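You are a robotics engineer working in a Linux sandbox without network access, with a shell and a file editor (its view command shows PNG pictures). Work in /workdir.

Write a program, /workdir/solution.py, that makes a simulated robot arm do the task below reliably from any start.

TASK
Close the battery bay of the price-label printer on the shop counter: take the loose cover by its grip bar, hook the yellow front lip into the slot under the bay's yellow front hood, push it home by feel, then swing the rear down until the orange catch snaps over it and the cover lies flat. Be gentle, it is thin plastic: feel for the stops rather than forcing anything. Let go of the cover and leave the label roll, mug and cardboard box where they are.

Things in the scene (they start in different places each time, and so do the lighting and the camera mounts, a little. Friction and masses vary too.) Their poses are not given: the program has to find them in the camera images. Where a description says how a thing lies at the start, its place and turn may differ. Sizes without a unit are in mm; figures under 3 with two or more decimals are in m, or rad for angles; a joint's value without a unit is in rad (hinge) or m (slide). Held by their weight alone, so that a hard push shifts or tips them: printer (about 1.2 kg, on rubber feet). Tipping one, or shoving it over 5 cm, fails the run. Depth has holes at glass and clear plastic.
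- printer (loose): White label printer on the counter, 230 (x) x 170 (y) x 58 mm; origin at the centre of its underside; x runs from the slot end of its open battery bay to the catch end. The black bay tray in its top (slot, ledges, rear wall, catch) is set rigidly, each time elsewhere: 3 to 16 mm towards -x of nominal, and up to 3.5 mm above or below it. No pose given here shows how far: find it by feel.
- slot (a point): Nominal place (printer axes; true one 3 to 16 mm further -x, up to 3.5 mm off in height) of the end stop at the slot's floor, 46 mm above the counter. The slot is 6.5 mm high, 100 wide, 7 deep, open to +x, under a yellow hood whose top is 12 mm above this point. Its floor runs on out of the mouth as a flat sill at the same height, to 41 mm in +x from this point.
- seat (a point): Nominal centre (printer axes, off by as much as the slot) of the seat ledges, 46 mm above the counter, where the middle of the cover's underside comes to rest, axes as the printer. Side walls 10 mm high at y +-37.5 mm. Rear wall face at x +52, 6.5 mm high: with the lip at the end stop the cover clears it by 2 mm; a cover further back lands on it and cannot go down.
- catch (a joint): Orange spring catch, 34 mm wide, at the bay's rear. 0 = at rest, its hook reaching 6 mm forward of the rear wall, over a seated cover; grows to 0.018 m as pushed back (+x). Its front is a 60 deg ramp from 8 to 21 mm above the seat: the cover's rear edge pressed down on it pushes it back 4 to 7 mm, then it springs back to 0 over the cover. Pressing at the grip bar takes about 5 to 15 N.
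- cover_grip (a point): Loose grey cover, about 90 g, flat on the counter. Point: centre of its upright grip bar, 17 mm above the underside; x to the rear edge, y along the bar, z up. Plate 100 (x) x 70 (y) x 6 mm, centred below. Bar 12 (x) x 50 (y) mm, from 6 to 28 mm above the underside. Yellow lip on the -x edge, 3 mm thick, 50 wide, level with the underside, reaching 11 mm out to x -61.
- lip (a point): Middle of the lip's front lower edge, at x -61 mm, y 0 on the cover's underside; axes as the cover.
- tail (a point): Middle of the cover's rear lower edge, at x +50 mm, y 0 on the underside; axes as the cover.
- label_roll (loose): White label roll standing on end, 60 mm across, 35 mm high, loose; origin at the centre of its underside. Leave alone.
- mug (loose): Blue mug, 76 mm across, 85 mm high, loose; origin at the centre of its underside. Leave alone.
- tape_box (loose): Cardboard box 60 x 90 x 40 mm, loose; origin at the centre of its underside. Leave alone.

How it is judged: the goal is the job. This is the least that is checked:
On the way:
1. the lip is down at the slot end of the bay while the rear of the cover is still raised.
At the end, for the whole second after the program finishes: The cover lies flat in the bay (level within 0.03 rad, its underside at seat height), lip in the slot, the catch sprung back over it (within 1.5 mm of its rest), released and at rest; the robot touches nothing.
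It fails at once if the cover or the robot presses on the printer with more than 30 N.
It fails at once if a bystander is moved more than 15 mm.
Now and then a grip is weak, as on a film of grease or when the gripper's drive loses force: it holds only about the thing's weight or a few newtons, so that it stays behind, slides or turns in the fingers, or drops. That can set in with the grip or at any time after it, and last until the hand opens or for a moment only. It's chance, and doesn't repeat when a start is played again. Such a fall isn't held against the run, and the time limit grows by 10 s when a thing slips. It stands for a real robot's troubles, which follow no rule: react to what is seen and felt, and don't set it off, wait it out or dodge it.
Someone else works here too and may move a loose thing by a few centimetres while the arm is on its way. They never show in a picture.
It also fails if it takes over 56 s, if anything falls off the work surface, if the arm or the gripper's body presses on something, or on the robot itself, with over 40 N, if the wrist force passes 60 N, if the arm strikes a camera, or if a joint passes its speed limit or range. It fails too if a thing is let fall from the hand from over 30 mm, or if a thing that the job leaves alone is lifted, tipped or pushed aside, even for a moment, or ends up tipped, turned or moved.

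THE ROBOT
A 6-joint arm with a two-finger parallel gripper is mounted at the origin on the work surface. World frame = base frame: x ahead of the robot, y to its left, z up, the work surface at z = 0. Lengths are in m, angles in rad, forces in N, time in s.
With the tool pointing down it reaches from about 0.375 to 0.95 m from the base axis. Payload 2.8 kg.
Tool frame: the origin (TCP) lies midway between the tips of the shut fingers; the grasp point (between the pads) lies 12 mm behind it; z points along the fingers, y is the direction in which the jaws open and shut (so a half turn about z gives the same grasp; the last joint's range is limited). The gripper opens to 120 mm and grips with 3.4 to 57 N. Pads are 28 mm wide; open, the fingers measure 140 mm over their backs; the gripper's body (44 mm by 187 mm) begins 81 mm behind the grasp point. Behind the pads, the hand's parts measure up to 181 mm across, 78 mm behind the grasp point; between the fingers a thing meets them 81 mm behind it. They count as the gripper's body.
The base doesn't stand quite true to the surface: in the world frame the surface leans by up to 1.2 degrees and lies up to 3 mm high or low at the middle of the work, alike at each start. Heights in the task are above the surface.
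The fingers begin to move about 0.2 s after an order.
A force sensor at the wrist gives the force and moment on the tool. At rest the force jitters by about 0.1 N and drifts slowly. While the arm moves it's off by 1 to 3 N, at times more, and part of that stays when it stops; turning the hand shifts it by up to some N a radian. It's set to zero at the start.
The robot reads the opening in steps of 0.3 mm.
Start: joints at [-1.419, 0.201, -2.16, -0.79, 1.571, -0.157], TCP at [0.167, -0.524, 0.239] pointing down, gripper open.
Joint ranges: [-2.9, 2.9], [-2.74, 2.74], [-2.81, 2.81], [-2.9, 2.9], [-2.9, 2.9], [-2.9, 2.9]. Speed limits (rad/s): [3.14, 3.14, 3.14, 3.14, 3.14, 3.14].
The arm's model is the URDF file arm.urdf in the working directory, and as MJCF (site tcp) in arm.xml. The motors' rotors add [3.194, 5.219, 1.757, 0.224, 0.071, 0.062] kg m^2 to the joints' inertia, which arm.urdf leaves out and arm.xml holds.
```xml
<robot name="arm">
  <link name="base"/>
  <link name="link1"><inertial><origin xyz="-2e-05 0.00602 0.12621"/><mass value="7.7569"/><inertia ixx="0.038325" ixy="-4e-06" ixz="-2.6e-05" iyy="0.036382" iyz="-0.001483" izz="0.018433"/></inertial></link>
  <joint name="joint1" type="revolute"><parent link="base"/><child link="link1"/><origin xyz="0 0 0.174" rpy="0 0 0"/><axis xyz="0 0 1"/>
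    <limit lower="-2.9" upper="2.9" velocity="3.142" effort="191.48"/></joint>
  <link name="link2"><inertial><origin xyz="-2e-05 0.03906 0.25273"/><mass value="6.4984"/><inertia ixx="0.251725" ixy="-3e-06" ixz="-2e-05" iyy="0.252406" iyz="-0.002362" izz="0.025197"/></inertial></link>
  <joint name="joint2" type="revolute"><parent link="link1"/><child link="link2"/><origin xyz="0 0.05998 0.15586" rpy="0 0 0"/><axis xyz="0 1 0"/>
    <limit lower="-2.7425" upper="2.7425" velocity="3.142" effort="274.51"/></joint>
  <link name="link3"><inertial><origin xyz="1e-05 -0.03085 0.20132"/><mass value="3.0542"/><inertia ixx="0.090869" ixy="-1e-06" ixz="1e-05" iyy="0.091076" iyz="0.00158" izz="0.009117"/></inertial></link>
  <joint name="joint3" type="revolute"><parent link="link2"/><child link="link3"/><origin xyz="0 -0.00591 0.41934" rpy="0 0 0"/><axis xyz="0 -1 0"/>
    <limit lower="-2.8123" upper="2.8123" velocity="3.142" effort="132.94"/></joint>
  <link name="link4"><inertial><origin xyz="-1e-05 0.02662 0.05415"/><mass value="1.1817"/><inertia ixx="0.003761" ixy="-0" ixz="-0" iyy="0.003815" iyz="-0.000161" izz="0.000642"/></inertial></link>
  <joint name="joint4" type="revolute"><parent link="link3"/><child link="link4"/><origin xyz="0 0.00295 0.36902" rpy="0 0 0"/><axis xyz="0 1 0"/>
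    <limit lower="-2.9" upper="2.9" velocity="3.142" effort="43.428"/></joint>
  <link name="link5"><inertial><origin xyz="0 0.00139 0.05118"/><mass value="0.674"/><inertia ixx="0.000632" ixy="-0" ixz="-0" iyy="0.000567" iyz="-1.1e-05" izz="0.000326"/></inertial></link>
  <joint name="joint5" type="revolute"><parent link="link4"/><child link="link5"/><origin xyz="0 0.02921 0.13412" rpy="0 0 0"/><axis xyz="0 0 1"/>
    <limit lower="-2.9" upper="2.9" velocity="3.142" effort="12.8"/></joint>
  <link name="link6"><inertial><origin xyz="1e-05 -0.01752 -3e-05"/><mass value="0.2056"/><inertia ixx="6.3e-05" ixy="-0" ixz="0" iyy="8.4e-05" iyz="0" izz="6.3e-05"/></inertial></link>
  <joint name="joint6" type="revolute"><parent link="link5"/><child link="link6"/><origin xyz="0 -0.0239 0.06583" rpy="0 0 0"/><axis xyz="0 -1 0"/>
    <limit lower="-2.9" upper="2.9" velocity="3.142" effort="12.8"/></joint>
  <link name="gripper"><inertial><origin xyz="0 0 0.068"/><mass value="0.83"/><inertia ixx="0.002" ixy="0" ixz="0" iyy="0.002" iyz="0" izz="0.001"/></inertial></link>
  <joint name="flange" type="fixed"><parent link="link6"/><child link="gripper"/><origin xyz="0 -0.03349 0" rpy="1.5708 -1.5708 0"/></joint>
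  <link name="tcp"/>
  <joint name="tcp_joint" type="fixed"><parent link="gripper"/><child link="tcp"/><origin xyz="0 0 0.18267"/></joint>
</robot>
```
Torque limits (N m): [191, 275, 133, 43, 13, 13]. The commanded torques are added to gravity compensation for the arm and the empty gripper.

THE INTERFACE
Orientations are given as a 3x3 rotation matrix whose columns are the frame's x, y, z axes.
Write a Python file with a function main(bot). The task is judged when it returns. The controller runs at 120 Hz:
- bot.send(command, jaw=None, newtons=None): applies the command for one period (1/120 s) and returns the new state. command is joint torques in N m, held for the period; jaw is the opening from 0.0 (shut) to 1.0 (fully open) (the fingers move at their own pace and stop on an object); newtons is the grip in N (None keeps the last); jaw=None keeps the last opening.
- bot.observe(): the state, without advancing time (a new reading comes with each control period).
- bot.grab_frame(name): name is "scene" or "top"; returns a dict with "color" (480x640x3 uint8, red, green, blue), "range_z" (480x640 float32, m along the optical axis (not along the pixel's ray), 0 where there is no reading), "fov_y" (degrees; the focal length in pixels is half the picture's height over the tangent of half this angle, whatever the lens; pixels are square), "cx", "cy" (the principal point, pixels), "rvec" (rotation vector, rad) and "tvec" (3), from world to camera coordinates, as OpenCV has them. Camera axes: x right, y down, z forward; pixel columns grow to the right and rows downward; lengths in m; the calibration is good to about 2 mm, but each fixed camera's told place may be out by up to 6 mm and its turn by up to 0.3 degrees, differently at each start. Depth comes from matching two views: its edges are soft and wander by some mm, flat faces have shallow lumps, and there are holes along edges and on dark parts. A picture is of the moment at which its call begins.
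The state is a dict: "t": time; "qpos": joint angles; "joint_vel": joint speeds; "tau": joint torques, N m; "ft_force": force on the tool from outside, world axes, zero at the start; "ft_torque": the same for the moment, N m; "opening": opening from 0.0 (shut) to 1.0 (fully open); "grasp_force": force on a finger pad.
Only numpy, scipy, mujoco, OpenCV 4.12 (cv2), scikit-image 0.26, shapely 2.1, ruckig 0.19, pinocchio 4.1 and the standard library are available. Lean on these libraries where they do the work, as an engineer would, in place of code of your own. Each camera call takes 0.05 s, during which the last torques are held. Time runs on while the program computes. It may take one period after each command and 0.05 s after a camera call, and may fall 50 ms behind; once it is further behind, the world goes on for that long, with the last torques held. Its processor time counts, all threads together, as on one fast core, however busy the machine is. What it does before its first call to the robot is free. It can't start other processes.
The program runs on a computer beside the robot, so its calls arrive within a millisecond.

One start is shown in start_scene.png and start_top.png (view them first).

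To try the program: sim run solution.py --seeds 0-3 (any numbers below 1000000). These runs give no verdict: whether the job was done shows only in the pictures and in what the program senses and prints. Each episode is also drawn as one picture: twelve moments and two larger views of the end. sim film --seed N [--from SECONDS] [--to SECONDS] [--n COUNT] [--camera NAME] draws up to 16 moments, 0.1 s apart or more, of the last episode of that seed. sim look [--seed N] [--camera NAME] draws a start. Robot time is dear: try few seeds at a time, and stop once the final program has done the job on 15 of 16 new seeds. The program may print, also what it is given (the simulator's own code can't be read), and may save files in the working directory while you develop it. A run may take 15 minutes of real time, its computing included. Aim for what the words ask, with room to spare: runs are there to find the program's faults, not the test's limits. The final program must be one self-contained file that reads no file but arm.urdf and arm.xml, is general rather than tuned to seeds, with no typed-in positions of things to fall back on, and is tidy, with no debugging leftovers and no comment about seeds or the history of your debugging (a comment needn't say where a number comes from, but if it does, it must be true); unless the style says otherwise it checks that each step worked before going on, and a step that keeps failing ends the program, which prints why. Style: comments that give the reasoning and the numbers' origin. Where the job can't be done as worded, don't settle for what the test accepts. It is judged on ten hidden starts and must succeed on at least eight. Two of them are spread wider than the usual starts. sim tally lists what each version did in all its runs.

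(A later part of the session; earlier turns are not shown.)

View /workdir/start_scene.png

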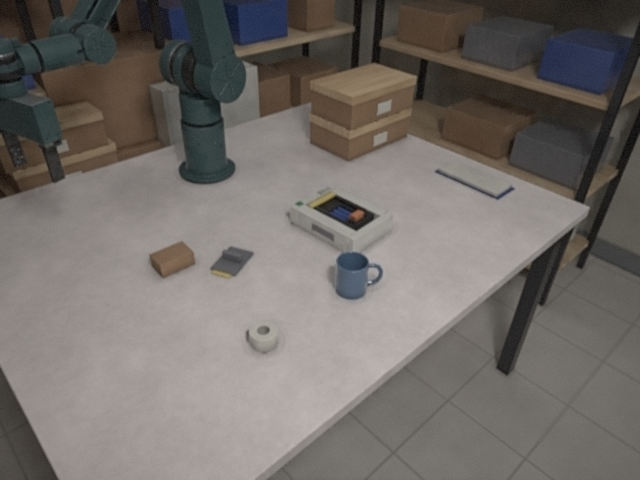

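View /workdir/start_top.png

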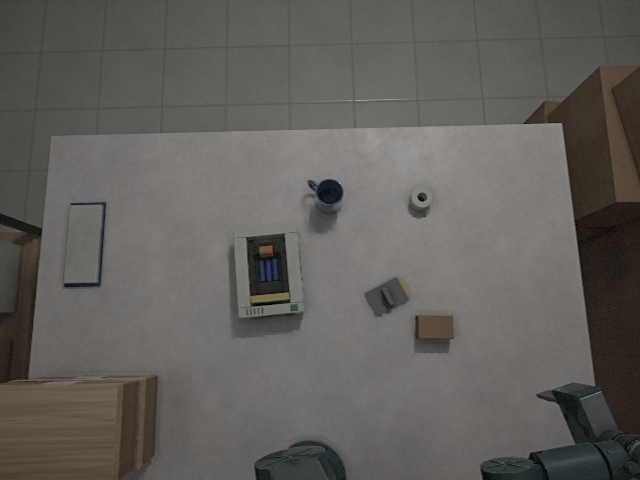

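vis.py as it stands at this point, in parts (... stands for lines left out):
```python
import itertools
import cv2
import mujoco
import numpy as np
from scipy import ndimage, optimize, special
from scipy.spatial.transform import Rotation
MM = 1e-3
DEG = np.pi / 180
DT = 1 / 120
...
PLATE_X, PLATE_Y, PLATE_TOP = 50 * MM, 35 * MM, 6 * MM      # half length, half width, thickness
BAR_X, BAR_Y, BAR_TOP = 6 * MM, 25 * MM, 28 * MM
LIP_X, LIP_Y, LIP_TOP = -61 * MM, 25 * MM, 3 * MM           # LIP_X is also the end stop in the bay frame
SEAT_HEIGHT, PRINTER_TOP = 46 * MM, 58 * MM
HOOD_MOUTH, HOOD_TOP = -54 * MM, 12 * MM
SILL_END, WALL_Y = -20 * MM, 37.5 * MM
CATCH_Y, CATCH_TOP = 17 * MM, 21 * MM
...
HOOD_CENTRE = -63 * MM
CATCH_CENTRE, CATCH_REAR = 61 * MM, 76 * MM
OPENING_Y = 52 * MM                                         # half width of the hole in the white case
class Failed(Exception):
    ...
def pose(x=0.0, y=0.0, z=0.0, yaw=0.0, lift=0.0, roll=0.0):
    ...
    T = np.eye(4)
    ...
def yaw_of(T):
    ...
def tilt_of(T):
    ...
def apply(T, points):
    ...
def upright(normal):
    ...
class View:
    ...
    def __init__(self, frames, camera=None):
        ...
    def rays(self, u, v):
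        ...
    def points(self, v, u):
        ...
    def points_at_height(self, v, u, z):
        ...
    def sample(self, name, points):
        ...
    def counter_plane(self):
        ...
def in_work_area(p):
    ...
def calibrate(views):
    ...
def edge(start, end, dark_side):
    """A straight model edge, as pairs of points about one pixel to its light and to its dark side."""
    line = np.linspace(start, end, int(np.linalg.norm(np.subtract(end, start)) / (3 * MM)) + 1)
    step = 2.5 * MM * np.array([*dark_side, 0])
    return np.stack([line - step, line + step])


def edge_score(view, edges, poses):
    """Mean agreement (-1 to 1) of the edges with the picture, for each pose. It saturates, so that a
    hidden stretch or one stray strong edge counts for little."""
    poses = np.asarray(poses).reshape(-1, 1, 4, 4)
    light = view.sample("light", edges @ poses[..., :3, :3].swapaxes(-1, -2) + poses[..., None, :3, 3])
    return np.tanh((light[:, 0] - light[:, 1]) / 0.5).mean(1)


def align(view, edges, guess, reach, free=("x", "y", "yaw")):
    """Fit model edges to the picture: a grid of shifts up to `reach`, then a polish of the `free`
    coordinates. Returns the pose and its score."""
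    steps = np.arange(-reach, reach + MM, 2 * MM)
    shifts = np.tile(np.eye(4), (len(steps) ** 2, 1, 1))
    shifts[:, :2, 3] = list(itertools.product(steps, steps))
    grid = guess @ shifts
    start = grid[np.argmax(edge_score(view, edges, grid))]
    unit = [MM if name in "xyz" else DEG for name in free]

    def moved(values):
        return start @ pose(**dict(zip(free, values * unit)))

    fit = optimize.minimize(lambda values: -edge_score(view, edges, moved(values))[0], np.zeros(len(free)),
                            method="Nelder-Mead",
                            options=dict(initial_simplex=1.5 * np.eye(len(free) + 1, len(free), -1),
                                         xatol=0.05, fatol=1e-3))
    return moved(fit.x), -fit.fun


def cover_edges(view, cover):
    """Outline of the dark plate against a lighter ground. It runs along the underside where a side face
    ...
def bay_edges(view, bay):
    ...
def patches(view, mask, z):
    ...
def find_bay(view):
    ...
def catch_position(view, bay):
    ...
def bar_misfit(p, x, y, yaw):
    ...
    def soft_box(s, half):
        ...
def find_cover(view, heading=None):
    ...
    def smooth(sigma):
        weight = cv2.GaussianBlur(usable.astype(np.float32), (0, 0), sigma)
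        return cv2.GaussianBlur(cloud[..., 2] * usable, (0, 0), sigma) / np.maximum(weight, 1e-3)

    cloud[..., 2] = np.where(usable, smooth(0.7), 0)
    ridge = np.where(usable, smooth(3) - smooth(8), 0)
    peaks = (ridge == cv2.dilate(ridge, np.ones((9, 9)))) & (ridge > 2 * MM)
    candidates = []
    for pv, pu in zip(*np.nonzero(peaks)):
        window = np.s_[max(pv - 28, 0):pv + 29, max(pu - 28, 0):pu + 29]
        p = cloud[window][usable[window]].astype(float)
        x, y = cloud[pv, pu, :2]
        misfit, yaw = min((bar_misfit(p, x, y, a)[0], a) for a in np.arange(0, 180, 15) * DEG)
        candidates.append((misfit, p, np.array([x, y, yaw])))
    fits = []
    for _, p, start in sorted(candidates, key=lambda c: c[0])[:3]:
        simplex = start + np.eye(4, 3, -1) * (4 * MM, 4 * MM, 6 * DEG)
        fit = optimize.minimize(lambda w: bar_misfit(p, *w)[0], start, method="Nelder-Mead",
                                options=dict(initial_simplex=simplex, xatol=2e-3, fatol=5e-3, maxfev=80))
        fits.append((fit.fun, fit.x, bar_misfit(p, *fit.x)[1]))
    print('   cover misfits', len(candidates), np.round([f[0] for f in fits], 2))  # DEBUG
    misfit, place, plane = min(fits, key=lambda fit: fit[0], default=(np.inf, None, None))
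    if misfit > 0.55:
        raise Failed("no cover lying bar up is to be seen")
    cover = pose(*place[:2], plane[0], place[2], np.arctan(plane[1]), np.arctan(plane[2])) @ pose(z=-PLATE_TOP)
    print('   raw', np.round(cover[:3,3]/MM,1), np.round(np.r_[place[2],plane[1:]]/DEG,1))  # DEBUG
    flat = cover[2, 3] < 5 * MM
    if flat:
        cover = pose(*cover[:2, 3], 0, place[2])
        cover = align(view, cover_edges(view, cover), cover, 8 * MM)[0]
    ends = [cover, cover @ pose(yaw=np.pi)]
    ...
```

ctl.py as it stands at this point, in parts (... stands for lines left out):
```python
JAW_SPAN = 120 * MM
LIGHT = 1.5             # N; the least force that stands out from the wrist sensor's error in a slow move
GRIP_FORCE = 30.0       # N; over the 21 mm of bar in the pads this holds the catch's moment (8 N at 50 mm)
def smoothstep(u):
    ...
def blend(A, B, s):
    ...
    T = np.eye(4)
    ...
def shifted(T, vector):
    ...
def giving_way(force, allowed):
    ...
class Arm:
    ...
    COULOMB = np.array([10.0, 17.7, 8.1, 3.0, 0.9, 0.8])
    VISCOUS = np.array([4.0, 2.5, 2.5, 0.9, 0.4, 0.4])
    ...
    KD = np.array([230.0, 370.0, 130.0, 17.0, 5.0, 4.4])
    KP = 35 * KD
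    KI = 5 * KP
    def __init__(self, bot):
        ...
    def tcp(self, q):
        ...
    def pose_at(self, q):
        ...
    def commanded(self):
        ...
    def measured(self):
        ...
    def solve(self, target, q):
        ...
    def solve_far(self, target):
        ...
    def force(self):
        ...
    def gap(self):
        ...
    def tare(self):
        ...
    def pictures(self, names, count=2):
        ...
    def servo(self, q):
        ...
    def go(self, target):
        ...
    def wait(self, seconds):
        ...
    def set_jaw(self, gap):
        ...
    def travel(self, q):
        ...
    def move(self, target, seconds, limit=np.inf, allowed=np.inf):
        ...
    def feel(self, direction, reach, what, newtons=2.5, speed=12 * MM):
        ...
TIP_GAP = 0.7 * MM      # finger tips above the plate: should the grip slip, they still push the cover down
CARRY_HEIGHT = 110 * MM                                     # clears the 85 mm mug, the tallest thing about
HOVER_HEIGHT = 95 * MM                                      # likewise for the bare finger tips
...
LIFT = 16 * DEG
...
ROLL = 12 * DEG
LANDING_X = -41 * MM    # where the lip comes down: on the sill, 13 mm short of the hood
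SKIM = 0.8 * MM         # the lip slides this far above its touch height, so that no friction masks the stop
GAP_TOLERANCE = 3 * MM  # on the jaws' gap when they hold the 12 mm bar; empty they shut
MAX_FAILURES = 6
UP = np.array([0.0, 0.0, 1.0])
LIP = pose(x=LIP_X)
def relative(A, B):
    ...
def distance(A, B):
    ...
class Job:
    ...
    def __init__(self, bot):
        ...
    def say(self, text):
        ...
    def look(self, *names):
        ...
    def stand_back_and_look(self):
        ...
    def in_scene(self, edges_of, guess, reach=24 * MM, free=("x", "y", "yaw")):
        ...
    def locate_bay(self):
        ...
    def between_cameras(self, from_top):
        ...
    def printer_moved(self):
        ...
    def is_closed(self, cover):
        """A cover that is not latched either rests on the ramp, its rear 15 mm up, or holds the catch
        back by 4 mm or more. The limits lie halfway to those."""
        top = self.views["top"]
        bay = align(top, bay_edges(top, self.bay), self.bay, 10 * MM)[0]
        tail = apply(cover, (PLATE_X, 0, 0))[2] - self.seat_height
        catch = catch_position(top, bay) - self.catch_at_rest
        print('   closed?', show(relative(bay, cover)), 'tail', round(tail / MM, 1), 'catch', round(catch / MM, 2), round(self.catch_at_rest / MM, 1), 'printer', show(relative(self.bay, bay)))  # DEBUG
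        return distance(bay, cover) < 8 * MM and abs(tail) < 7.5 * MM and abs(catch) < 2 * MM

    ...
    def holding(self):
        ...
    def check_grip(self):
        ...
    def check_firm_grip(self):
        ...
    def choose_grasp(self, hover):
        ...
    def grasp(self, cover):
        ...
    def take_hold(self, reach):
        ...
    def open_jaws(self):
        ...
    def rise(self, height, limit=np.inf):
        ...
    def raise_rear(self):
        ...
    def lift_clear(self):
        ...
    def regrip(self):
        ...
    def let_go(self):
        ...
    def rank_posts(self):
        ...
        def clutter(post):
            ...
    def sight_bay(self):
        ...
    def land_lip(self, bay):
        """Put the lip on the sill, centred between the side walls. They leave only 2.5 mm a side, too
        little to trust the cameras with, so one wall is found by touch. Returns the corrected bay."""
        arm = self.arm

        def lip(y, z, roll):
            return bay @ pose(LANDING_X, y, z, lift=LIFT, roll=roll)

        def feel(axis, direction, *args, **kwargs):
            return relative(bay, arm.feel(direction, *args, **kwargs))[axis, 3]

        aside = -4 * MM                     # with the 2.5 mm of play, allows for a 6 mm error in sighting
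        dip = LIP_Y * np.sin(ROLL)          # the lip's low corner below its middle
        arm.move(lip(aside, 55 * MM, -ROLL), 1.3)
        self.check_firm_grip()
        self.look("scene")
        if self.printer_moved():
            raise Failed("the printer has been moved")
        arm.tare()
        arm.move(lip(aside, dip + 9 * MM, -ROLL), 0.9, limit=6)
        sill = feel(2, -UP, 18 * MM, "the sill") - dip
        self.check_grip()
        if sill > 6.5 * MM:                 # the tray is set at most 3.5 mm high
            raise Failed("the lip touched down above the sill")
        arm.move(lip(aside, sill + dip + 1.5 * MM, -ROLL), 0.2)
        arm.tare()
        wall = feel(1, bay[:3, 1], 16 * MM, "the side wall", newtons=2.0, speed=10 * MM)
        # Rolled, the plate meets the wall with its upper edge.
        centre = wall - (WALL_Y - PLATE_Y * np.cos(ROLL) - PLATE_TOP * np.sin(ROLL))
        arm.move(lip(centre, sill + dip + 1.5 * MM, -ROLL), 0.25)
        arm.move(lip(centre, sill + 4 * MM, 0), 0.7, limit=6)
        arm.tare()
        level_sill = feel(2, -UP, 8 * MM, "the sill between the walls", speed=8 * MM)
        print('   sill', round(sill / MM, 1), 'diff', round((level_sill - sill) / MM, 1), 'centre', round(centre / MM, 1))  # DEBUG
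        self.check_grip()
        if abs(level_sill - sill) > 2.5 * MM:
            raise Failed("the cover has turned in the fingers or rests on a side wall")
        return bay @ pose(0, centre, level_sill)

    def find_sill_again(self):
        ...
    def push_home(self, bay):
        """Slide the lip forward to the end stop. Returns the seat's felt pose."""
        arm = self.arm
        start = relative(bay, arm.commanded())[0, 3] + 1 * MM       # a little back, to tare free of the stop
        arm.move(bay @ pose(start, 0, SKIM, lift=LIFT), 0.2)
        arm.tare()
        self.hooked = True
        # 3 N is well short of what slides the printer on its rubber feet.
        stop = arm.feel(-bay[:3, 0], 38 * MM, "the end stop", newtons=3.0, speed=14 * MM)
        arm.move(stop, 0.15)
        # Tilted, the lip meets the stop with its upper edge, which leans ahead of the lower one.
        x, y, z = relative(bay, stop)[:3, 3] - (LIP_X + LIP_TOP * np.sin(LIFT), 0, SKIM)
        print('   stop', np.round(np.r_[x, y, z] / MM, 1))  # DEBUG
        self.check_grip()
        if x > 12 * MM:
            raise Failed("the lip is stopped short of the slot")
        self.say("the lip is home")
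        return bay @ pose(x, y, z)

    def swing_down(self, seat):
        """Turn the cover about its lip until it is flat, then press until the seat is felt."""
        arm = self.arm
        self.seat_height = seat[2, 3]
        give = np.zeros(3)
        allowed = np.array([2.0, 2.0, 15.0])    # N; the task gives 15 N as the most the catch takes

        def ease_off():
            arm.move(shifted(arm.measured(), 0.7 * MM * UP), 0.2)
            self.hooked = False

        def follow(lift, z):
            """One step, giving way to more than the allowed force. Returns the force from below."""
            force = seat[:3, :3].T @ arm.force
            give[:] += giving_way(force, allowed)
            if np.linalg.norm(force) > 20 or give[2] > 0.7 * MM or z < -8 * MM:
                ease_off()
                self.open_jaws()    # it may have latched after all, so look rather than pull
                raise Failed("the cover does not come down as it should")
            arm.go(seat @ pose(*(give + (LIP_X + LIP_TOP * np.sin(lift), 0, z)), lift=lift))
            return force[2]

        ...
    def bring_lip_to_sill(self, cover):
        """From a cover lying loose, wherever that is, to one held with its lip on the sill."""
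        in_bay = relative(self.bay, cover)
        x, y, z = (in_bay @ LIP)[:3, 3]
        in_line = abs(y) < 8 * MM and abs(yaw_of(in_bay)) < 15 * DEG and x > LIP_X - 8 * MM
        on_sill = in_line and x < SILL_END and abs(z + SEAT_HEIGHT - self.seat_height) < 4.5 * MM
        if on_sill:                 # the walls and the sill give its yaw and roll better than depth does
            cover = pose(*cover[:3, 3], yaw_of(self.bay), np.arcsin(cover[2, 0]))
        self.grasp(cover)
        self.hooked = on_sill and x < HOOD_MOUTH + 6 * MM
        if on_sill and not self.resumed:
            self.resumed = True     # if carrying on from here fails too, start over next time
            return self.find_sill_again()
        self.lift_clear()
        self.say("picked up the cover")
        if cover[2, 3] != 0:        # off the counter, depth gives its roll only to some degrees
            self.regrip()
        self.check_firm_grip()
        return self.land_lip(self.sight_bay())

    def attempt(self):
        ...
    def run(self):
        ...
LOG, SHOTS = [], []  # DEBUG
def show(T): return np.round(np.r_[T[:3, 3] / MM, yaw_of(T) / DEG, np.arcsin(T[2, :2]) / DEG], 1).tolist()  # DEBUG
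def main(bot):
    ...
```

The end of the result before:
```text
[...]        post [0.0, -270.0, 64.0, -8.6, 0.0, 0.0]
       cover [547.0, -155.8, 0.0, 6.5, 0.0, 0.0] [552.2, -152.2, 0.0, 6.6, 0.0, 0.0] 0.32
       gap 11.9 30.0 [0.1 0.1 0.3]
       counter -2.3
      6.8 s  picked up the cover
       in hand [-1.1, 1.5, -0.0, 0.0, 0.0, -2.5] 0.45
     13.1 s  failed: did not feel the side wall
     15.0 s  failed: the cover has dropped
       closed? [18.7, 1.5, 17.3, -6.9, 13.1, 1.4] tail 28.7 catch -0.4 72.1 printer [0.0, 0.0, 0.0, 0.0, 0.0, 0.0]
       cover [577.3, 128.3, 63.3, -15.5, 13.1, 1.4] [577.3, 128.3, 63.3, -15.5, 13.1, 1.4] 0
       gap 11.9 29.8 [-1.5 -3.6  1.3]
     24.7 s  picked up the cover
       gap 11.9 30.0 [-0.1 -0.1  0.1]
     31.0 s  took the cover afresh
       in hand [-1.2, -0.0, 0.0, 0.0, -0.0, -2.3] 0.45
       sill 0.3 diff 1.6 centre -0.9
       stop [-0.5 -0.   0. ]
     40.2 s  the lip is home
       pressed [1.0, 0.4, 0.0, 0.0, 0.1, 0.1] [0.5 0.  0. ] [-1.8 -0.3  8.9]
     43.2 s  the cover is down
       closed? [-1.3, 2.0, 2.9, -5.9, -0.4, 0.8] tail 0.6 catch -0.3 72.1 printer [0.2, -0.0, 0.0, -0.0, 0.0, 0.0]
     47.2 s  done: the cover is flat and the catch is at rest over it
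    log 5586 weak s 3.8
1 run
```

```bash
cd /workdir; python - <<'E'
s=open('vis.py').read()
def rep(a,b):
    global s
    assert a in s, a
    s=s.replace(a,b)
a=s.index("def edge_score"); b=s.index("    unit = [MM")
s=s[:a]+'''def edge_score(view, edges, poses, either_way=False):
    """Mean agreement (up to 1) of the edges with the picture, for each pose. It saturates, so that a hidden
    stretch or one stray strong edge counts for little. `either_way` ignores which side is the darker."""
    poses = np.asarray(poses).reshape(-1, 1, 4, 4)
    light = view.sample("light", edges @ poses[..., :3, :3].swapaxes(-1, -2) + poses[..., None, :3, 3])
    step = light[:, 0] - light[:, 1]
    # The scales are the cover's contrast with the counter and with the black tray, in counter greys.
    return np.tanh(abs(step) / 0.25 if either_way else step / 0.5).mean(1)


def align(view, edges, guess, reach, free=("x", "y", "yaw"), turns=(0,), either_way=False):
    """Fit model edges to the picture: a grid of `turns` and of shifts up to `reach`, then a polish of
    the `free` coordinates. Returns the pose and its score."""
    steps = np.arange(-reach, reach + MM, 2 * MM)
    shifts = np.tile(np.eye(4), (len(steps) ** 2, 1, 1))
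    shifts[:, :2, 3] = list(itertools.product(steps, steps))
    grid = np.concatenate([guess @ shifts @ pose(yaw=turn) for turn in turns])
    start = grid[np.argmax(edge_score(view, edges, grid, either_way))]
'''+s[b:]
rep('''    fit = optimize.minimize(lambda values: -edge_score(view, edges, moved(values))[0], np.zeros(len(free)),
                            method="Nelder-Mead",
                            options=dict(initial_simplex=1.5 * np.eye(len(free) + 1, len(free), -1),
                                         xatol=0.05, fatol=1e-3))''','''    simplex = 1.5 * np.eye(len(free) + 1, len(free), -1)
    fit = optimize.minimize(lambda values: -edge_score(view, edges, moved(values), either_way)[0], simplex[0],
                            method="Nelder-Mead", options=dict(initial_simplex=simplex, xatol=0.05, fatol=1e-3))''')
rep('''        cover = align(view, cover_edges(view, cover), cover, 8 * MM)[0]
''','''    # Depth's wandering edges leave the yaw up to 10 deg out; the plate's outline mends that. On the
    # printer the ground is partly darker than the cover and partly lighter.
    cover = align(view, cover_edges(view, cover), cover, 6 * MM, turns=np.arange(-15, 16, 3) * DEG,
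                  either_way=not flat)[0]
''')
open('vis.py','w').write(s)
E
cat > a6.py <<'E'
import glob,pickle,io,contextlib; from vis import *
ims=[]
for fn in sorted(glob.glob('data/log_*.pkl')):
    L,S=pickle.load(open(fn,'rb'))
    for s in S:
        if s[1]!='top': continue
        V=View(s[2],s[3])
        with contextlib.redirect_stdout(io.StringIO()): C=find_cover(V,0.0)
        try: B=find_bay(V); R=np.linalg.inv(B)@C; print(fn,round(s[0],1),np.round(np.r_[R[:3,3]/MM,yaw_of(R)/DEG,np.arcsin(R[2,:2])/DEG],1))
        except Failed: print(fn,'no bay')
        if C[2,3]>.052:
            pr=lambda P:(lambda c:c[...,:2]/c[...,2:]*V.focal+V.centre)(apply(V.inverse,P))
            uv=pr(C[:3,3]); im=cv2.resize(cv2.getRectSubPix(V.colour,(80,80),tuple(uv)),None,fx=5,fy=5,interpolation=cv2.INTER_LANCZOS4)
            im=np.ascontiguousarray(im.clip(0,180)/180*255).astype(np.uint8)[...,::-1].copy()
            cv2.polylines(im,[((pr(apply(C,np.array([[-50,-35,6],[50,-35,6],[50,35,6],[-50,35,6]])*MM))-uv)*5+200).astype(np.int32)],True,(0,0,255)); ims.append(im)
cv2.imwrite('pics/rc.png',np.hstack(ims))
E
python a6.py
```

View /workdir/pics/rc.png

```text
data/log_4722.pkl 3.7 [ 193.1 -557.2  -46.  -126.6    0.     0. ]
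data/log_4722.pkl 27.8 [-2.2  0.6  1.4 -0.1 -0.3 -1.3]
data/log_4935.pkl 3.9 [  33.2 -364.   -46.    36.4    0.     0. ]
data/log_4935.pkl 25.9 [-2.5 -0.6 -0.1 -0.1  2.1  0.6]
data/log_5084.pkl 23.4 [-2.   0.8 -3.4  0.4 -2.6  5.4]
data/log_5542.pkl 23.7 [-1.6 -0.2  0.5 -0.2  1.5  0.4]
data/log_5586.pkl no bay
data/log_5586.pkl 47.2 [-2.4  0.6  2.9 -0.1 -0.3  0.8]
data/log_5627.pkl 5.2 [ -72.  -228.9  -46.  -155.7    0.     0. ]
data/log_5627.pkl 29.2 [-2.2 -0.   3.7 -0.1 -0.6 -0.1]
data/log_5749.pkl 4.3 [-159.  -296.4  -46.   -32.2    0.     0. ]
data/log_5749.pkl 12.8 [-158.2 -296.9  -46.   -32.     0.     0. ]
data/log_5749.pkl 21.3 [-157.3 -297.5  -46.   -32.1    0.     0. ]
data/log_5749.pkl 43.8 [-1.4 -0.7 -0.5 -0.2  1.5 -1.1]
data/log_6041.pkl 25.3 [-1.2  0.5 -0.6 -0.  -1.7  1.3]
data/log_6200.pkl 24.5 [-0.9 -0.1 -0.9 -0.   1.   0.7]
data/log_f1.pkl 9.8 [ -33.2 -310.1  -46.   -15.8    0.     0. ]
data/log_f1.pkl 32.3 [-1.6  0.3  0.5  0.1 -1.1 -0.4]
data/log_f2.pkl 12.0 [ 18.4 -61.   13.3   0.2  -0.6   2.2]
data/log_f2.pkl 41.3 [-1.9  0.4  0.7  0.1  0.2 -1.1]
data/log_f3.pkl no bay
data/log_f3.pkl 46.8 [-1.6  0.4  0.4 -0.1 -0.8 -0.3]
```

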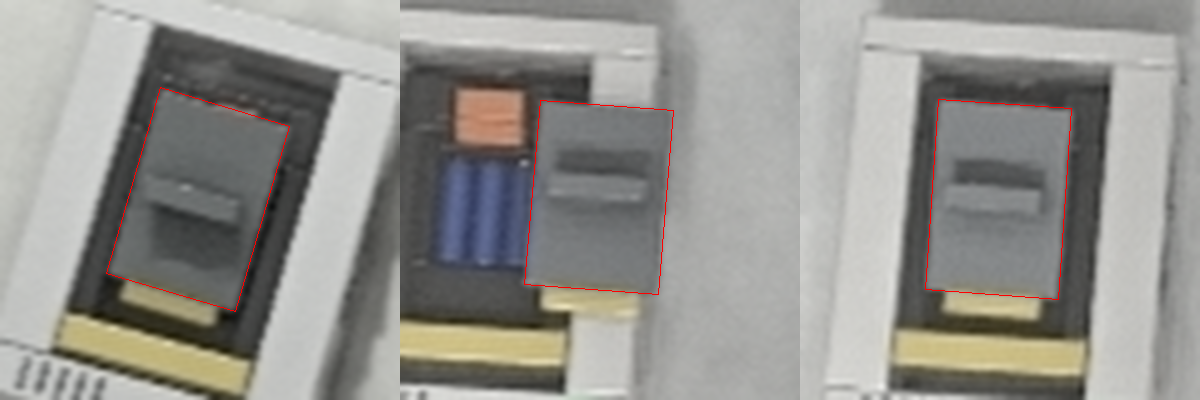

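```bash
cd /workdir; python - <<'E'
s=open('ctl.py').read()
def rep(a,b):
    global s
    assert a in s, a
    s=s.replace(a,b)
rep("abs(y) < 8 * MM and abs(yaw_of(in_bay)) < 15 * DEG","abs(y) < 4.5 * MM and abs(yaw_of(in_bay)) < 4 * DEG")
rep("# the walls and the sill give its yaw and roll better than depth does","# the walls and the sill then give its yaw and roll")
rep('''        return distance(bay, cover) < 8 * MM and abs(tail)''','''        if distance(bay, cover) > 8 * MM:
            return False
        self.say(f"seen: cover's rear {tail / MM:+.1f} mm from the seat, catch {catch / MM:+.1f} mm from rest")
        return abs(tail)''')
rep('''self.say("the lip is home")''','''self.say(f"the lip is home, {x / MM:+.1f} mm from where the cameras put the stop")''')
rep('''        ease_off()
        self.say("the cover is down")''','''        self.say(f"the cover is down: {push:.0f} N at {height / MM:+.1f} mm from the sill's height")
        ease_off()''')
rep('''        return bay @ pose(0, centre, level_sill)''','''        self.say(f"the lip is on the sill, {centre / MM:+.1f} mm across and {level_sill / MM:+.1f} mm up from the sighting")
        return bay @ pose(0, centre, level_sill)''')
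open('ctl.py','w').write(s)
E
cat > head.py <<'E'
"""Close the label printer's battery bay.

1. Find the bay and the cover in the top picture; the scene camera confirms them as the arm goes.
2. Feel for the cover's plate with the finger tips and grip the bar across its thickness.
3. Sight the held cover against the bay, then feel for the sill, a side wall and the end stop.
4. Swing the rear down about the lip until the seat is felt, and let go.
5. Stand back and check in a picture that the cover is flat and the catch is at rest.

A step that fails its check raises Failed. The next try starts from whatever that left: a held cover is
set down and gripped afresh, a loose one is looked for again.
"""
E
cat > build.sh <<'E'
cat head.py vis.py ctl.py > dev.py
grep -v "# DEBUG" dev.py | python -c "
import sys,re; sys.stdout.write(re.sub(r'\n{4,}','\n\n\n',sys.stdin.read()))" > solution.py
E
bash build.sh; tail -n 7 f3.py > t.txt; cat dev.py t.txt > f3.py; tail -n 12 f3.py | cut -c1-100;  sim run f3.py --seeds 7 | grep -v -E "raw|again \[|misfits"; cat solution.py; awk 'length>120' solution.py
```

```text
def main(bot):
    job = Job(bot)  # DEBUG
    job.run()  # DEBUG
    import pickle; pickle.dump((np.array(LOG), SHOTS), open("data/log_%d.pkl" % abs(job.bay[0, 3] * 
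    Job(bot).run()
    Job(bot).run()

_sw, once = Job.swing_down, set()
def sw(self, seat):
    if 's' in once: return _sw(self, seat)
    once.add('s'); self.seat_height = seat[2, 3]; self.hooked = False
Job.swing_down = sw
seed 7: ran (38.04 s, 0.55 s of it while the program computed)
  peaks (forces smoothed over 0.04 s; joint_speed as a share of its limit): {'wrist_N': 15.02, 'joint_speed': 0.46}
  printed:
       bay [558.7, 129.6, 46.0, -8.6, 0.0, 0.0] [564.7, 134.6, 46.0, -8.8, 0.0, 0.0] 0.62
       post [0.0, -270.0, 64.0, -8.6, 0.0, 0.0]
       cover [547.0, -155.9, 0.0, 6.6, 0.0, 0.0] [552.2, -152.2, 0.0, 6.6, 0.0, 0.0] 0.32
       gap 11.9 30.0 [0.1 0.1 0.3]
       counter -2.3
      6.8 s  picked up the cover
       in hand [-1.2, 1.5, 0.0, -0.0, -0.0, -2.4] 0.45
       sill 1.0 diff 1.3 centre -0.8
     13.8 s  the lip is on the sill, -0.8 mm across and +2.3 mm up from the sighting
       stop [-0.4 -0.   0. ]
     15.9 s  the lip is home, -0.4 mm from where the cameras put the stop
       closed? [-2.4, -0.0, 10.7, -0.4, 6.7, -0.6] tail 14.1 catch 0.4 72.1 printer [0.2, 0.0, 0.0, -0.1, 0.0, 0.0]
     20.0 s  seen: cover's rear +14.1 mm from the seat, catch +0.4 mm from rest
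     20.0 s  failed: the cover is not latched
       closed? [-2.4, -0.0, 10.5, -0.4, 6.8, -1.2] tail 14.1 catch 0.2 72.1 printer [0.3, 0.0, 0.0, -0.1, 0.0, 0.0]
     21.2 s  seen: cover's rear +14.1 mm from the seat, catch +0.2 mm from rest
       cover [556.6, 129.9, 56.5, -8.6, 6.8, -0.0] [556.6, 129.9, 56.5, -8.6, 6.8, -0.0] 0
       gap 11.9 30.0 [ 2.9 -0.4 -0.1]
       stop [-0.7 -0.   0. ]
     29.5 s  the lip is home, -0.7 mm from where the cameras put the stop
       pressed [1.2, 0.3, 0.7, 0.0, 0.2, 0.0] [0.3 0.  0. ] [-3.4 -0.6 14.6]
     32.2 s  the cover is down: 14 N at +0.7 mm from the sill's height
       closed? [-2.8, 0.7, 4.3, -0.3, 0.6, 0.0] tail 2.9 catch -0.4 72.1 printer [0.3, 0.0, 0.0, -0.0, 0.0, 0.0]
     36.4 s  seen: cover's rear +2.9 mm from the seat, catch -0.4 mm from rest
     36.4 s  done: the cover is flat and the catch is at rest over it
    log 5586 weak s 1.0
1 run
"""Close the label printer's battery bay.

1. Find the bay and the cover in the top picture; the scene camera confirms them as the arm goes.
2. Feel for the cover's plate with the finger tips and grip the bar across its thickness.
3. Sight the held cover against the bay, then feel for the sill, a side wall and the end stop.
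4. Swing the rear down about the lip until the seat is felt, and let go.
5. Stand back and check in a picture that the cover is flat and the catch is at rest.

A step that fails its check raises Failed. The next try starts from whatever that left: a held cover is
set down and gripped afresh, a loose one is looked for again.
"""
import itertools

import cv2
import mujoco
import numpy as np
from scipy import ndimage, optimize, special
from scipy.spatial.transform import Rotation

MM = 1e-3
DEG = np.pi / 180
DT = 1 / 120

# ---- Sizes from the task text. Cover frame: centre of its underside. Bay frame: centre of the seat.
PLATE_X, PLATE_Y, PLATE_TOP = 50 * MM, 35 * MM, 6 * MM      # half length, half width, thickness
BAR_X, BAR_Y, BAR_TOP = 6 * MM, 25 * MM, 28 * MM
LIP_X, LIP_Y, LIP_TOP = -61 * MM, 25 * MM, 3 * MM           # LIP_X is also the end stop in the bay frame
SEAT_HEIGHT, PRINTER_TOP = 46 * MM, 58 * MM
HOOD_MOUTH, HOOD_TOP = -54 * MM, 12 * MM
SILL_END, WALL_Y = -20 * MM, 37.5 * MM
CATCH_Y, CATCH_TOP = 17 * MM, 21 * MM
# ---- Sizes the task does not give, measured in the top camera's pictures.
HOOD_CENTRE = -63 * MM
CATCH_CENTRE, CATCH_REAR = 61 * MM, 76 * MM
OPENING_Y = 52 * MM                                         # half width of the hole in the white case


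class Failed(Exception):
    """A step did not give the result it was checked for."""


def pose(x=0.0, y=0.0, z=0.0, yaw=0.0, lift=0.0, roll=0.0):
    """4x4 pose. `lift` raises the +x end (the cover's rear), `roll` raises the +y side."""
    T = np.eye(4)
    T[:3, :3] = Rotation.from_euler("ZYX", [yaw, -lift, roll]).as_matrix()
    T[:3, 3] = x, y, z
    return T


def yaw_of(T):
    return np.arctan2(T[1, 0], T[0, 0])


def tilt_of(T):
    return np.arccos(min(1.0, T[2, 2]))


def apply(T, points):
    return np.asarray(points) @ T[:3, :3].T + T[:3, 3]


def upright(normal):
    """The smallest rotation that takes +z to `normal`."""
    return Rotation.align_vectors([normal], [[0, 0, 1]])[0].as_matrix()


# ======================================================================================== vision

class View:
    """An averaged picture from one camera, with the geometry to project into it and out of it."""

    def __init__(self, frames, camera=None):
        f = frames[0]
        self.focal = 240 / np.tan(f["fov_y"] * DEG / 2)
        self.centre = np.array([f["cx"], f["cy"]])
        if camera is None:
            told = np.eye(4)
            told[:3, :3], told[:3, 3] = Rotation.from_rotvec(np.array(f["rvec"])).as_matrix(), f["tvec"]
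            camera = np.linalg.inv(told)
        self.camera = camera
        self.inverse = np.linalg.inv(camera)
        self.colour = sum(g["color"].astype(np.float32) for g in frames) / len(frames)
        count = sum((g["range_z"] > 0).astype(np.float32) for g in frames)
        self.valid = count > 0
        self.depth = sum(g["range_z"] for g in frames) / np.maximum(count, 1)
        # Brightness is sharp, so it gives the edges; colour is smeared over some pixels and only tells
        # things apart. The middle of either picture is mostly counter, which serves as the grey card.
        grey = np.median(self.colour[160:400:4, 120:520:4], axis=(0, 1))
        r, g, b = cv2.split(self.colour / grey)
        self.channel = {"light": 0.3 * r + 0.59 * g + 0.11 * b, "yellow": g - b, "orange": r - g}

    def rays(self, u, v):
        rays = np.stack([(u - self.centre[0]) / self.focal, (v - self.centre[1]) / self.focal, np.ones(u.shape)], -1)
        return rays @ self.camera[:3, :3].T

    def points(self, v, u):
        """3D points of the given pixels, from depth."""
        return self.camera[:3, 3] + self.rays(u, v) * self.depth[v, u, None]

    def points_at_height(self, v, u, z):
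        """3D points of pixels known to lie at height z: much finer than depth."""
        rays = self.rays(u, v)
        return self.camera[:3, 3] + rays * (z - self.camera[2, 3]) / rays[..., 2:]

    def sample(self, name, points):
        c = apply(self.inverse, points)
        uv = c[..., :2] / c[..., 2:] * self.focal + self.centre
        return ndimage.map_coordinates(self.channel[name], [uv[..., 1], uv[..., 0]], order=1, mode="nearest")

    def counter_plane(self):
        """Upward normal and a point of the counter, by a trimmed fit over the arm's work area."""
        v, u = np.nonzero(self.valid[::3, ::3])
        p = self.points(3 * v, 3 * u)
        p = p[in_work_area(p) & (abs(p[:, 2]) < 0.03)]
        for _ in range(5):
            A = np.c_[p[:, :2], np.ones(len(p))]
            c = np.linalg.lstsq(A, p[:, 2], rcond=None)[0]
            off = p[:, 2] - A @ c
            p = p[abs(off) < 2.5 * off.std()]
        normal = np.array([-c[0], -c[1], 1])
        return normal / np.linalg.norm(normal), p.mean(0)


def in_work_area(p):
    """Ahead of the robot and within its reach (0.375 to 0.95 m, with a rim for the things' size)."""
    radius = np.hypot(p[..., 0], p[..., 1])
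    return (radius > 0.27) & (radius < 1.0) & (p[..., 0] > 0.15)


def calibrate(views):
    """Counter frame (z = 0 on the counter) in the world, and each camera's pose in that frame.

    The told camera poses are out by up to 6 mm and 0.3 deg. Both cameras see the same counter, so each
    is turned and raised until its counter matches the mean of the two. That leaves a sideways shift.
    """
    planes = {name: view.counter_plane() for name, view in views.items()}
    counter = np.eye(4)
    counter[:3, :3] = upright(sum(n for n, _ in planes.values()))
    counter[2, 3] = np.mean([p @ counter[:3, 2] for _, p in planes.values()]) / counter[2, 2]
    cameras = {}
    for name, (normal, point) in planes.items():
        told = views[name].camera
        camera = np.linalg.inv(counter) @ told
        camera[:3, :3] = upright(normal).T @ told[:3, :3]
        camera[2, 3] = normal @ (told[:3, 3] - point)
        cameras[name] = camera
    return counter, cameras


def edge(start, end, dark_side):
    """A straight model edge, as pairs of points about one pixel to its light and to its dark side."""
    line = np.linspace(start, end, int(np.linalg.norm(np.subtract(end, start)) / (3 * MM)) + 1)
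    step = 2.5 * MM * np.array([*dark_side, 0])
    return np.stack([line - step, line + step])


def edge_score(view, edges, poses, either_way=False):
    """Mean agreement (up to 1) of the edges with the picture, for each pose. It saturates, so that a hidden
    stretch or one stray strong edge counts for little. `either_way` ignores which side is the darker."""
    poses = np.asarray(poses).reshape(-1, 1, 4, 4)
    light = view.sample("light", edges @ poses[..., :3, :3].swapaxes(-1, -2) + poses[..., None, :3, 3])
    step = light[:, 0] - light[:, 1]
    # The scales are the cover's contrast with the counter and with the black tray, in counter greys.
    return np.tanh(abs(step) / 0.25 if either_way else step / 0.5).mean(1)


def align(view, edges, guess, reach, free=("x", "y", "yaw"), turns=(0,), either_way=False):
    """Fit model edges to the picture: a grid of `turns` and of shifts up to `reach`, then a polish of
    the `free` coordinates. Returns the pose and its score."""
    steps = np.arange(-reach, reach + MM, 2 * MM)
    shifts = np.tile(np.eye(4), (len(steps) ** 2, 1, 1))
    shifts[:, :2, 3] = list(itertools.product(steps, steps))
    grid = np.concatenate([guess @ shifts @ pose(yaw=turn) for turn in turns])
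    start = grid[np.argmax(edge_score(view, edges, grid, either_way))]
    unit = [MM if name in "xyz" else DEG for name in free]

    def moved(values):
        return start @ pose(**dict(zip(free, values * unit)))

    simplex = 1.5 * np.eye(len(free) + 1, len(free), -1)
    fit = optimize.minimize(lambda values: -edge_score(view, edges, moved(values), either_way)[0], simplex[0],
                            method="Nelder-Mead", options=dict(initial_simplex=simplex, xatol=0.05, fatol=1e-3))
    return moved(fit.x), -fit.fun


def cover_edges(view, cover):
    """Outline of the dark plate against a lighter ground. It runs along the underside where a side face
    is turned to the camera, and along the top elsewhere. In front, the lip covers half of that face."""
    eye = apply(np.linalg.inv(cover), view.camera[:3, 3])
    x, y = PLATE_X, PLATE_Y
    left, right, rear = np.where([eye[1] > y, eye[1] < -y, eye[0] > x], 0, PLATE_TOP)
    front = LIP_TOP if eye[0] < -x else PLATE_TOP
    return np.hstack([edge((-x, y, left), (x, y, left), (0, -1)),
                      edge((-x, -y, right), (x, -y, right), (0, 1)),
                      edge((x, -y, rear), (x, y, rear), (-1, 0)),
                      edge((-x, -y, front), (-x, y, front), (1, 0))])


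def bay_edges(view, bay):
    """The hood's mouth and the white case's long edge on the camera's side. The far edge is no use:
    the case's inner wall shows there, down to a tray of unknown height."""
    side = np.sign(apply(np.linalg.inv(bay), view.camera[:3, 3])[1])
    rim = PRINTER_TOP - SEAT_HEIGHT
    return np.hstack([edge((-50 * MM, side * OPENING_Y, rim), (80 * MM, side * OPENING_Y, rim), (0, -side)),
                      edge((HOOD_MOUTH, -WALL_Y, HOOD_TOP), (HOOD_MOUTH, WALL_Y, HOOD_TOP), (1, 0))])


def patches(view, mask, z):
    """Patches of a colour mask that lie in the work area near height z, each as an array of xy points."""
    v, u = np.nonzero(mask & view.valid)
    p = view.points(v, u)
    keep = in_work_area(p) & (abs(p[:, 2] - z) < 18 * MM)
    v, u = v[keep], u[keep]
    image = np.zeros(mask.shape, np.uint8)
    image[v, u] = 1
    labels = cv2.connectedComponents(image)[1][v, u]
    xy = view.points_at_height(v, u, z)[:, :2]
    return [xy[labels == k] for k in np.nonzero(np.bincount(labels) >= 20)[0]]


def find_bay(view):
    """The bay's pose, from a yellow hood and an orange catch at the right distance from each other."""
    yellow, orange = view.channel["yellow"], view.channel["orange"]
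    hoods = patches(view, (yellow > 0.13) & (orange < 0.6 * yellow), SEAT_HEIGHT + HOOD_TOP)
    catches = patches(view, orange > 0.13, SEAT_HEIGHT + CATCH_TOP)
    fits = []
    for hood, catch in itertools.product(hoods, catches):
        axis = catch.mean(0) - hood.mean(0)
        if abs(np.linalg.norm(axis) - (CATCH_CENTRE - HOOD_CENTRE)) < 15 * MM:
            guess = pose(*hood.mean(0), SEAT_HEIGHT, np.arctan2(axis[1], axis[0])) @ pose(-HOOD_CENTRE)
            fits.append(align(view, bay_edges(view, guess), guess, 6 * MM))
    bay, score = max(fits, key=lambda fit: fit[1], default=(None, 0))
    if score < 0.3:
        raise Failed("the printer's bay is not to be seen")
    return bay


def catch_position(view, bay):
    """x of the catch's rear edge in the bay frame: its sharpest step from light to dark."""
    rear = edge((0, -CATCH_Y + 4 * MM, CATCH_TOP), (0, CATCH_Y - 4 * MM, CATCH_TOP), (1, 0))
    xs = CATCH_REAR + np.arange(-5, 12, 0.1) * MM
    return xs[np.argmax(edge_score(view, rear, [bay @ pose(x) for x in xs]))]


def bar_misfit(p, x, y, yaw):
    """Fit 'any plane with the grip bar standing on it' to the depth points inside the plate's outline.
    Returns the misfit as a share of a bare plane's (0 is perfect, 1 no better) and the plane."""
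    d = p[:, :2] - (x, y)
    u, v = d @ (np.cos(yaw), np.sin(yaw)), d @ (-np.sin(yaw), np.cos(yaw))
    inside = (abs(u) < PLATE_X - 12 * MM) & (abs(v) < PLATE_Y - 7 * MM)     # clear of depth's soft edges
    if inside.sum() < 200:
        return np.inf, None
    u, v = u[inside], v[inside]

    def soft_box(s, half):
        return special.ndtr((s + half) / (4 * MM)) - special.ndtr((s - half) / (4 * MM))

    z = p[inside, 2]
    bar = (BAR_TOP - PLATE_TOP) * soft_box(u, BAR_X) * soft_box(v, BAR_Y)
    planes, misfits = np.linalg.lstsq(np.c_[np.ones(len(u)), u, v], np.c_[z - bar, z], rcond=None)[:2]
    return misfits[0] / misfits[1], planes[:, 0]


def find_cover(view, heading=None):
    """The cover's pose in the top view, wherever it lies: it is the one flat patch with a 22 mm ridge.
    `heading` is its last known yaw, which tells front from rear if the lip is hidden."""
    v, u = np.indices(view.depth.shape)
    cloud = view.points(v, u).astype(np.float32)
    usable = view.valid & in_work_area(cloud) & (abs(cloud[..., 2] - 0.055) < 0.075)

    def smooth(sigma):
        weight = cv2.GaussianBlur(usable.astype(np.float32), (0, 0), sigma)
        return cv2.GaussianBlur(cloud[..., 2] * usable, (0, 0), sigma) / np.maximum(weight, 1e-3)
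< truncated lines 316-675 >
...lse the scene camera cannot help, and the grip check has to tell
            self.look("scene")
            now, score = self.in_scene(cover_edges, before, 50 * MM)
            if score < 0.7 * seen:
                raise Failed("the cover is no longer where it was seen")
            if distance(now, before) > 4 * MM:
                self.say("the cover has been moved")
                grasp = grasp @ np.linalg.inv(LIP) @ relative(before, now) @ LIP
                arm.move(grasp @ pose(z=HOVER_HEIGHT), 0.5)
        arm.tare()
        arm.move(grasp @ pose(z=BAR_TOP + 5 * MM), 0.6, limit=10)
        arm.move(grasp @ pose(z=9 * MM), 0.6, limit=7)
        self.take_hold(22 * MM)
        if on_counter:              # the touch tells the counter's height better than the cameras
            arm.counter = arm.counter @ pose(z=arm.commanded()[2, 3])
            self.free_spot = arm.commanded() @ np.linalg.inv(LIP)

    def take_hold(self, reach):
        """Feel for the plate with the open fingers' tips, then close on the bar: softly and giving way at
        first, since a cover that is wedged in the bay cannot slide to meet the fingers."""
        arm = self.arm
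        for tries_left in (2, 1, 0):
            arm.tare()
            touch = arm.feel(-arm.commanded()[:3, 2], reach, "the cover's plate")
            arm.move(touch @ pose(z=TIP_GAP), 0.15)
            arm.newtons = 5.0
            for gap in np.linspace(arm.gap, 0, 12):
                arm.set_jaw(gap)
                arm.move(arm.commanded(), 0.05, allowed=LIGHT)
            for newtons in np.linspace(5.0, GRIP_FORCE, 6):
                arm.newtons = newtons
                arm.move(arm.commanded(), 0.05, allowed=LIGHT)
            on_bar = abs(arm.gap - 2 * BAR_X) < GAP_TOLERANCE
            try:
                self.check_firm_grip()
                self.heading = yaw_of(touch)
                return
            except Failed as why:
                self.open_jaws()    # the cover is still where it lay, so nothing falls
                if not (on_bar and tries_left):
                    raise
                self.say(f"{why}: closing again")

    def open_jaws(self):
        self.arm.set_jaw(32 * MM)
        self.arm.wait(0.4)          # the fingers start 0.2 s after the order

    def rise(self, height, limit=np.inf):
        here = self.arm.commanded()
        if here[2, 3] < height - MM:
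            self.arm.move(shifted(here, (height - here[2, 3]) * UP), 0.8, limit)

    def raise_rear(self):
        """Turn the cover about its lip to the tilt at which it passes the catch."""
        here = self.arm.commanded()
        self.arm.move(pose(*here[:3, 3], yaw_of(here), LIFT), 1.0, limit=8, allowed=LIGHT)

    def lift_clear(self):
        """Rise to carrying height with the cover. If its lip may be under the hood, it first leaves the
        way it went in. The force limit is well under the printer's weight of 12 N."""
        arm = self.arm
        try:
            if self.hooked:
                self.hooked = False
                self.raise_rear()
                arm.move(shifted(arm.commanded(), 13 * MM * self.bay[:3, 0]), 0.8, limit=8, allowed=LIGHT)
            self.rise(CARRY_HEIGHT, limit=8)
        except Failed:
            if arm.commanded()[2, 3] < PRINTER_TOP + 10 * MM and distance(arm.commanded(), self.bay) < 0.1:
                self.open_jaws()    # it is caught in the bay: leave it there rather than pull
            raise
        self.check_grip()

    def regrip(self):
        """Set the cover down on the counter and take it afresh, so that it is square in the fingers."""
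        arm = self.arm
        if self.free_spot is None:
            raise Failed("no free spot is known to set the cover down on")
        # It fits its old spot either way round; take the way that leaves the wrist more range.
        spot = min((self.free_spot @ pose(yaw=turn) @ LIP for turn in (0, np.pi)),
                   key=lambda T: abs(arm.solve_far(T)[5]))
        arm.travel(arm.solve_far(shifted(spot, CARRY_HEIGHT * UP)))
        self.heading = yaw_of(spot)
        if not self.holding():
            raise Failed("the cover has dropped")
        arm.tare()
        arm.move(shifted(spot, 18 * MM * UP), 0.9, limit=8)     # it may hang that much lower than it did
        arm.tare()
        touch = arm.feel(-UP, 24 * MM, "the counter", speed=15 * MM)
        arm.move(shifted(touch, 1.5 * MM * UP), 0.15)
        self.open_jaws()
        self.take_hold(touch[2, 3] + 8 * MM)
        self.lift_clear()
        self.say("took the cover afresh")

    def let_go(self):
        arm = self.arm
        self.open_jaws()
        arm.move(arm.commanded() @ pose(z=30 * MM), 0.4)        # along the fingers, until clear of the bar
        self.rise(CARRY_HEIGHT)

    # ---- lining up

    def rank_posts(self):
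        """Places to show the held cover to the scene camera, those with the plainest ground behind its
        outline first. All lie to the printer's right, where the hand does not hide the bay."""
        scene = self.views["scene"]
        x, y = np.clip(self.bay[0, 3], 0.5, 0.75), self.bay[1, 3]
        posts = [pose(x + dx, y + dy, CARRY_HEIGHT, yaw_of(self.bay))
                 for dy in (-0.27, -0.33) for dx in (0, -0.04, 0.04, -0.08)]

        def clutter(post):
            around = np.hstack([cover_edges(scene, post) * size for size in (1.0, 1.3)])
            light = scene.sample("light", apply(post, around))
            return np.clip(0.85 - light, 0, None).mean() + 0.05 * distance(post, self.bay)

        return sorted(posts, key=clutter)

    def sight_bay(self):
        """Hold the cover beside the printer, turned as it will lie, and measure from one to the other in
        one scene picture. The camera's error and the bar's place along the fingers then drop out.
        Returns the bay's pose in the arm's own terms."""
        arm = self.arm
        for _ in range(3):
            arm.travel(arm.solve_far(self.posts[0] @ LIP))
            self.check_firm_grip()
            self.heading = yaw_of(self.bay)
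            self.look("scene")
            if not self.printer_moved():
                break
            self.say("the printer has been moved")
            self.stand_back_and_look()
            self.locate_bay()
        else:
            raise Failed("the printer does not stay put")
        held = arm.measured() @ np.linalg.inv(LIP)
        seen, score = self.in_scene(cover_edges, held, free=("x", "y", "roll"))
        if score < 0.15 or tilt_of(relative(held, seen)) > 6 * DEG:
            self.posts.append(self.posts.pop(0))            # in case it was the ground that misled
            raise Failed("the cover has slipped in the fingers")
        # Lengthways the jaws fix the cover's place and the sill is long: the cameras' mean will do.
        bay = self.between_cameras(self.bay)
        return bay @ pose(y=relative(bay, shifted(self.bay_scene, held[:3, 3] - seen[:3, 3]))[1, 3])

    # ---- closing the bay

    def land_lip(self, bay):
        """Put the lip on the sill, centred between the side walls. They leave only 2.5 mm a side, too
        little to trust the cameras with, so one wall is found by touch. Returns the corrected bay."""
        arm = self.arm

        def lip(y, z, roll):
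            return bay @ pose(LANDING_X, y, z, lift=LIFT, roll=roll)

        def feel(axis, direction, *args, **kwargs):
            return relative(bay, arm.feel(direction, *args, **kwargs))[axis, 3]

        aside = -4 * MM                     # with the 2.5 mm of play, allows for a 6 mm error in sighting
        dip = LIP_Y * np.sin(ROLL)          # the lip's low corner below its middle
        arm.move(lip(aside, 55 * MM, -ROLL), 1.3)
        self.check_firm_grip()
        self.look("scene")
        if self.printer_moved():
            raise Failed("the printer has been moved")
        arm.tare()
        arm.move(lip(aside, dip + 9 * MM, -ROLL), 0.9, limit=6)
        sill = feel(2, -UP, 18 * MM, "the sill") - dip
        self.check_grip()
        if sill > 6.5 * MM:                 # the tray is set at most 3.5 mm high
            raise Failed("the lip touched down above the sill")
        arm.move(lip(aside, sill + dip + 1.5 * MM, -ROLL), 0.2)
        arm.tare()
        wall = feel(1, bay[:3, 1], 16 * MM, "the side wall", newtons=2.0, speed=10 * MM)
        # Rolled, the plate meets the wall with its upper edge.
        centre = wall - (WALL_Y - PLATE_Y * np.cos(ROLL) - PLATE_TOP * np.sin(ROLL))
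        arm.move(lip(centre, sill + dip + 1.5 * MM, -ROLL), 0.25)
        arm.move(lip(centre, sill + 4 * MM, 0), 0.7, limit=6)
        arm.tare()
        level_sill = feel(2, -UP, 8 * MM, "the sill between the walls", speed=8 * MM)
        self.check_grip()
        if abs(level_sill - sill) > 2.5 * MM:
            raise Failed("the cover has turned in the fingers or rests on a side wall")
        self.say(f"the lip is on the sill, {centre / MM:+.1f} mm across and {level_sill / MM:+.1f} mm up from the sighting")
        return bay @ pose(0, centre, level_sill)

    def find_sill_again(self):
        """For a cover taken hold of with its lip already on the sill. Returns the bay, as land_lip does."""
        arm, bay = self.arm, self.between_cameras(self.bay)
        self.raise_rear()
        _, y, z = relative(bay, arm.feel(-UP, 6 * MM, "the sill", speed=8 * MM))[:3, 3]
        return bay @ pose(0, y, z)

    def push_home(self, bay):
        """Slide the lip forward to the end stop. Returns the seat's felt pose."""
        arm = self.arm
        start = relative(bay, arm.commanded())[0, 3] + 1 * MM       # a little back, to tare free of the stop
        arm.move(bay @ pose(start, 0, SKIM, lift=LIFT), 0.2)
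        arm.tare()
        self.hooked = True
        # 3 N is well short of what slides the printer on its rubber feet.
        stop = arm.feel(-bay[:3, 0], 38 * MM, "the end stop", newtons=3.0, speed=14 * MM)
        arm.move(stop, 0.15)
        # Tilted, the lip meets the stop with its upper edge, which leans ahead of the lower one.
        x, y, z = relative(bay, stop)[:3, 3] - (LIP_X + LIP_TOP * np.sin(LIFT), 0, SKIM)
        self.check_grip()
        if x > 12 * MM:
            raise Failed("the lip is stopped short of the slot")
        self.say(f"the lip is home, {x / MM:+.1f} mm from where the cameras put the stop")
        return bay @ pose(x, y, z)

    def swing_down(self, seat):
        """Turn the cover about its lip until it is flat, then press until the seat is felt."""
        arm = self.arm
        self.seat_height = seat[2, 3]
        give = np.zeros(3)
        allowed = np.array([2.0, 2.0, 15.0])    # N; the task gives 15 N as the most the catch takes

        def ease_off():
            arm.move(shifted(arm.measured(), 0.7 * MM * UP), 0.2)
            self.hooked = False

        def follow(lift, z):
            """One step, giving way to more than the allowed force. Returns the force from below."""
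            force = seat[:3, :3].T @ arm.force
            give[:] += giving_way(force, allowed)
            if np.linalg.norm(force) > 20 or give[2] > 0.7 * MM or z < -8 * MM:
                ease_off()
                self.open_jaws()    # it may have latched after all, so look rather than pull
                raise Failed("the cover does not come down as it should")
            arm.go(seat @ pose(*(give + (LIP_X + LIP_TOP * np.sin(lift), 0, z)), lift=lift))
            return force[2]

        progress = 0.0
        while progress < 1:         # 2.2 s unhindered, four times slower while something resists
            push = follow(LIFT * (1 - smoothstep(progress)), SKIM)
            progress += DT / 2.2 * (1 if push < 7 else 0.25)
        # Seated means a firm push back at the sill's height. Higher up it is still the catch pushing.
        z = SKIM
        while True:
            push, height = follow(0, z), relative(seat, arm.measured())[2, 3]
            if push > 8 and height < 0.5 * MM or push > 14 and height < 1.5 * MM:
                break
            z -= 3 * MM * DT
        arm.wait(0.15)
        self.say(f"the cover is down: {push:.0f} N at {height / MM:+.1f} mm from the sill's height")
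        ease_off()

    # ---- the whole

    def bring_lip_to_sill(self, cover):
        """From a cover lying loose, wherever that is, to one held with its lip on the sill."""
        in_bay = relative(self.bay, cover)
        x, y, z = (in_bay @ LIP)[:3, 3]
        in_line = abs(y) < 4.5 * MM and abs(yaw_of(in_bay)) < 4 * DEG and x > LIP_X - 8 * MM
        on_sill = in_line and x < SILL_END and abs(z + SEAT_HEIGHT - self.seat_height) < 4.5 * MM
        if on_sill:                 # the walls and the sill then give its yaw and roll
            cover = pose(*cover[:3, 3], yaw_of(self.bay), np.arcsin(cover[2, 0]))
        self.grasp(cover)
        self.hooked = on_sill and x < HOOD_MOUTH + 6 * MM
        if on_sill and not self.resumed:
            self.resumed = True     # if carrying on from here fails too, start over next time
            return self.find_sill_again()
        self.lift_clear()
        self.say("picked up the cover")
        if cover[2, 3] != 0:        # off the counter, depth gives its roll only to some degrees
            self.regrip()
        self.check_firm_grip()
        return self.land_lip(self.sight_bay())

    def attempt(self):
        """One try, from whatever state the last one left. Ends with the arm clear and the bay checked."""
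        if self.bay is None:
            self.locate_bay()
        if self.holding():
            self.lift_clear()
            self.regrip()
            bay = self.land_lip(self.sight_bay())
        else:
            cover = find_cover(self.views["top"], self.heading)
            if self.heading is not None and self.is_closed(cover):
                return
            bay = self.bring_lip_to_sill(cover)
        self.swing_down(self.push_home(bay))
        self.let_go()
        self.stand_back_and_look()
        if not self.is_closed(find_cover(self.views["top"], self.heading)):
            raise Failed("the cover is not latched")

    def run(self):
        for _ in range(MAX_FAILURES):
            try:
                self.attempt()
                self.say("done: the cover is flat and the catch is at rest over it")
                return
            except Failed as why:
                self.say(f"failed: {why}")
            self.arm.wait(0.1)
            if not self.holding():
                self.hooked = False
                if not np.allclose(self.arm.q[:5], self.arm.home[:5]):
                    self.let_go()
                self.stand_back_and_look()
        self.say(f"giving up after {MAX_FAILURES} failed tries, for the reasons above")


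def main(bot):
    Job(bot).run()
        self.say(f"the lip is on the sill, {centre / MM:+.1f} mm across and {level_sill / MM:+.1f} mm up from the sighting")
```

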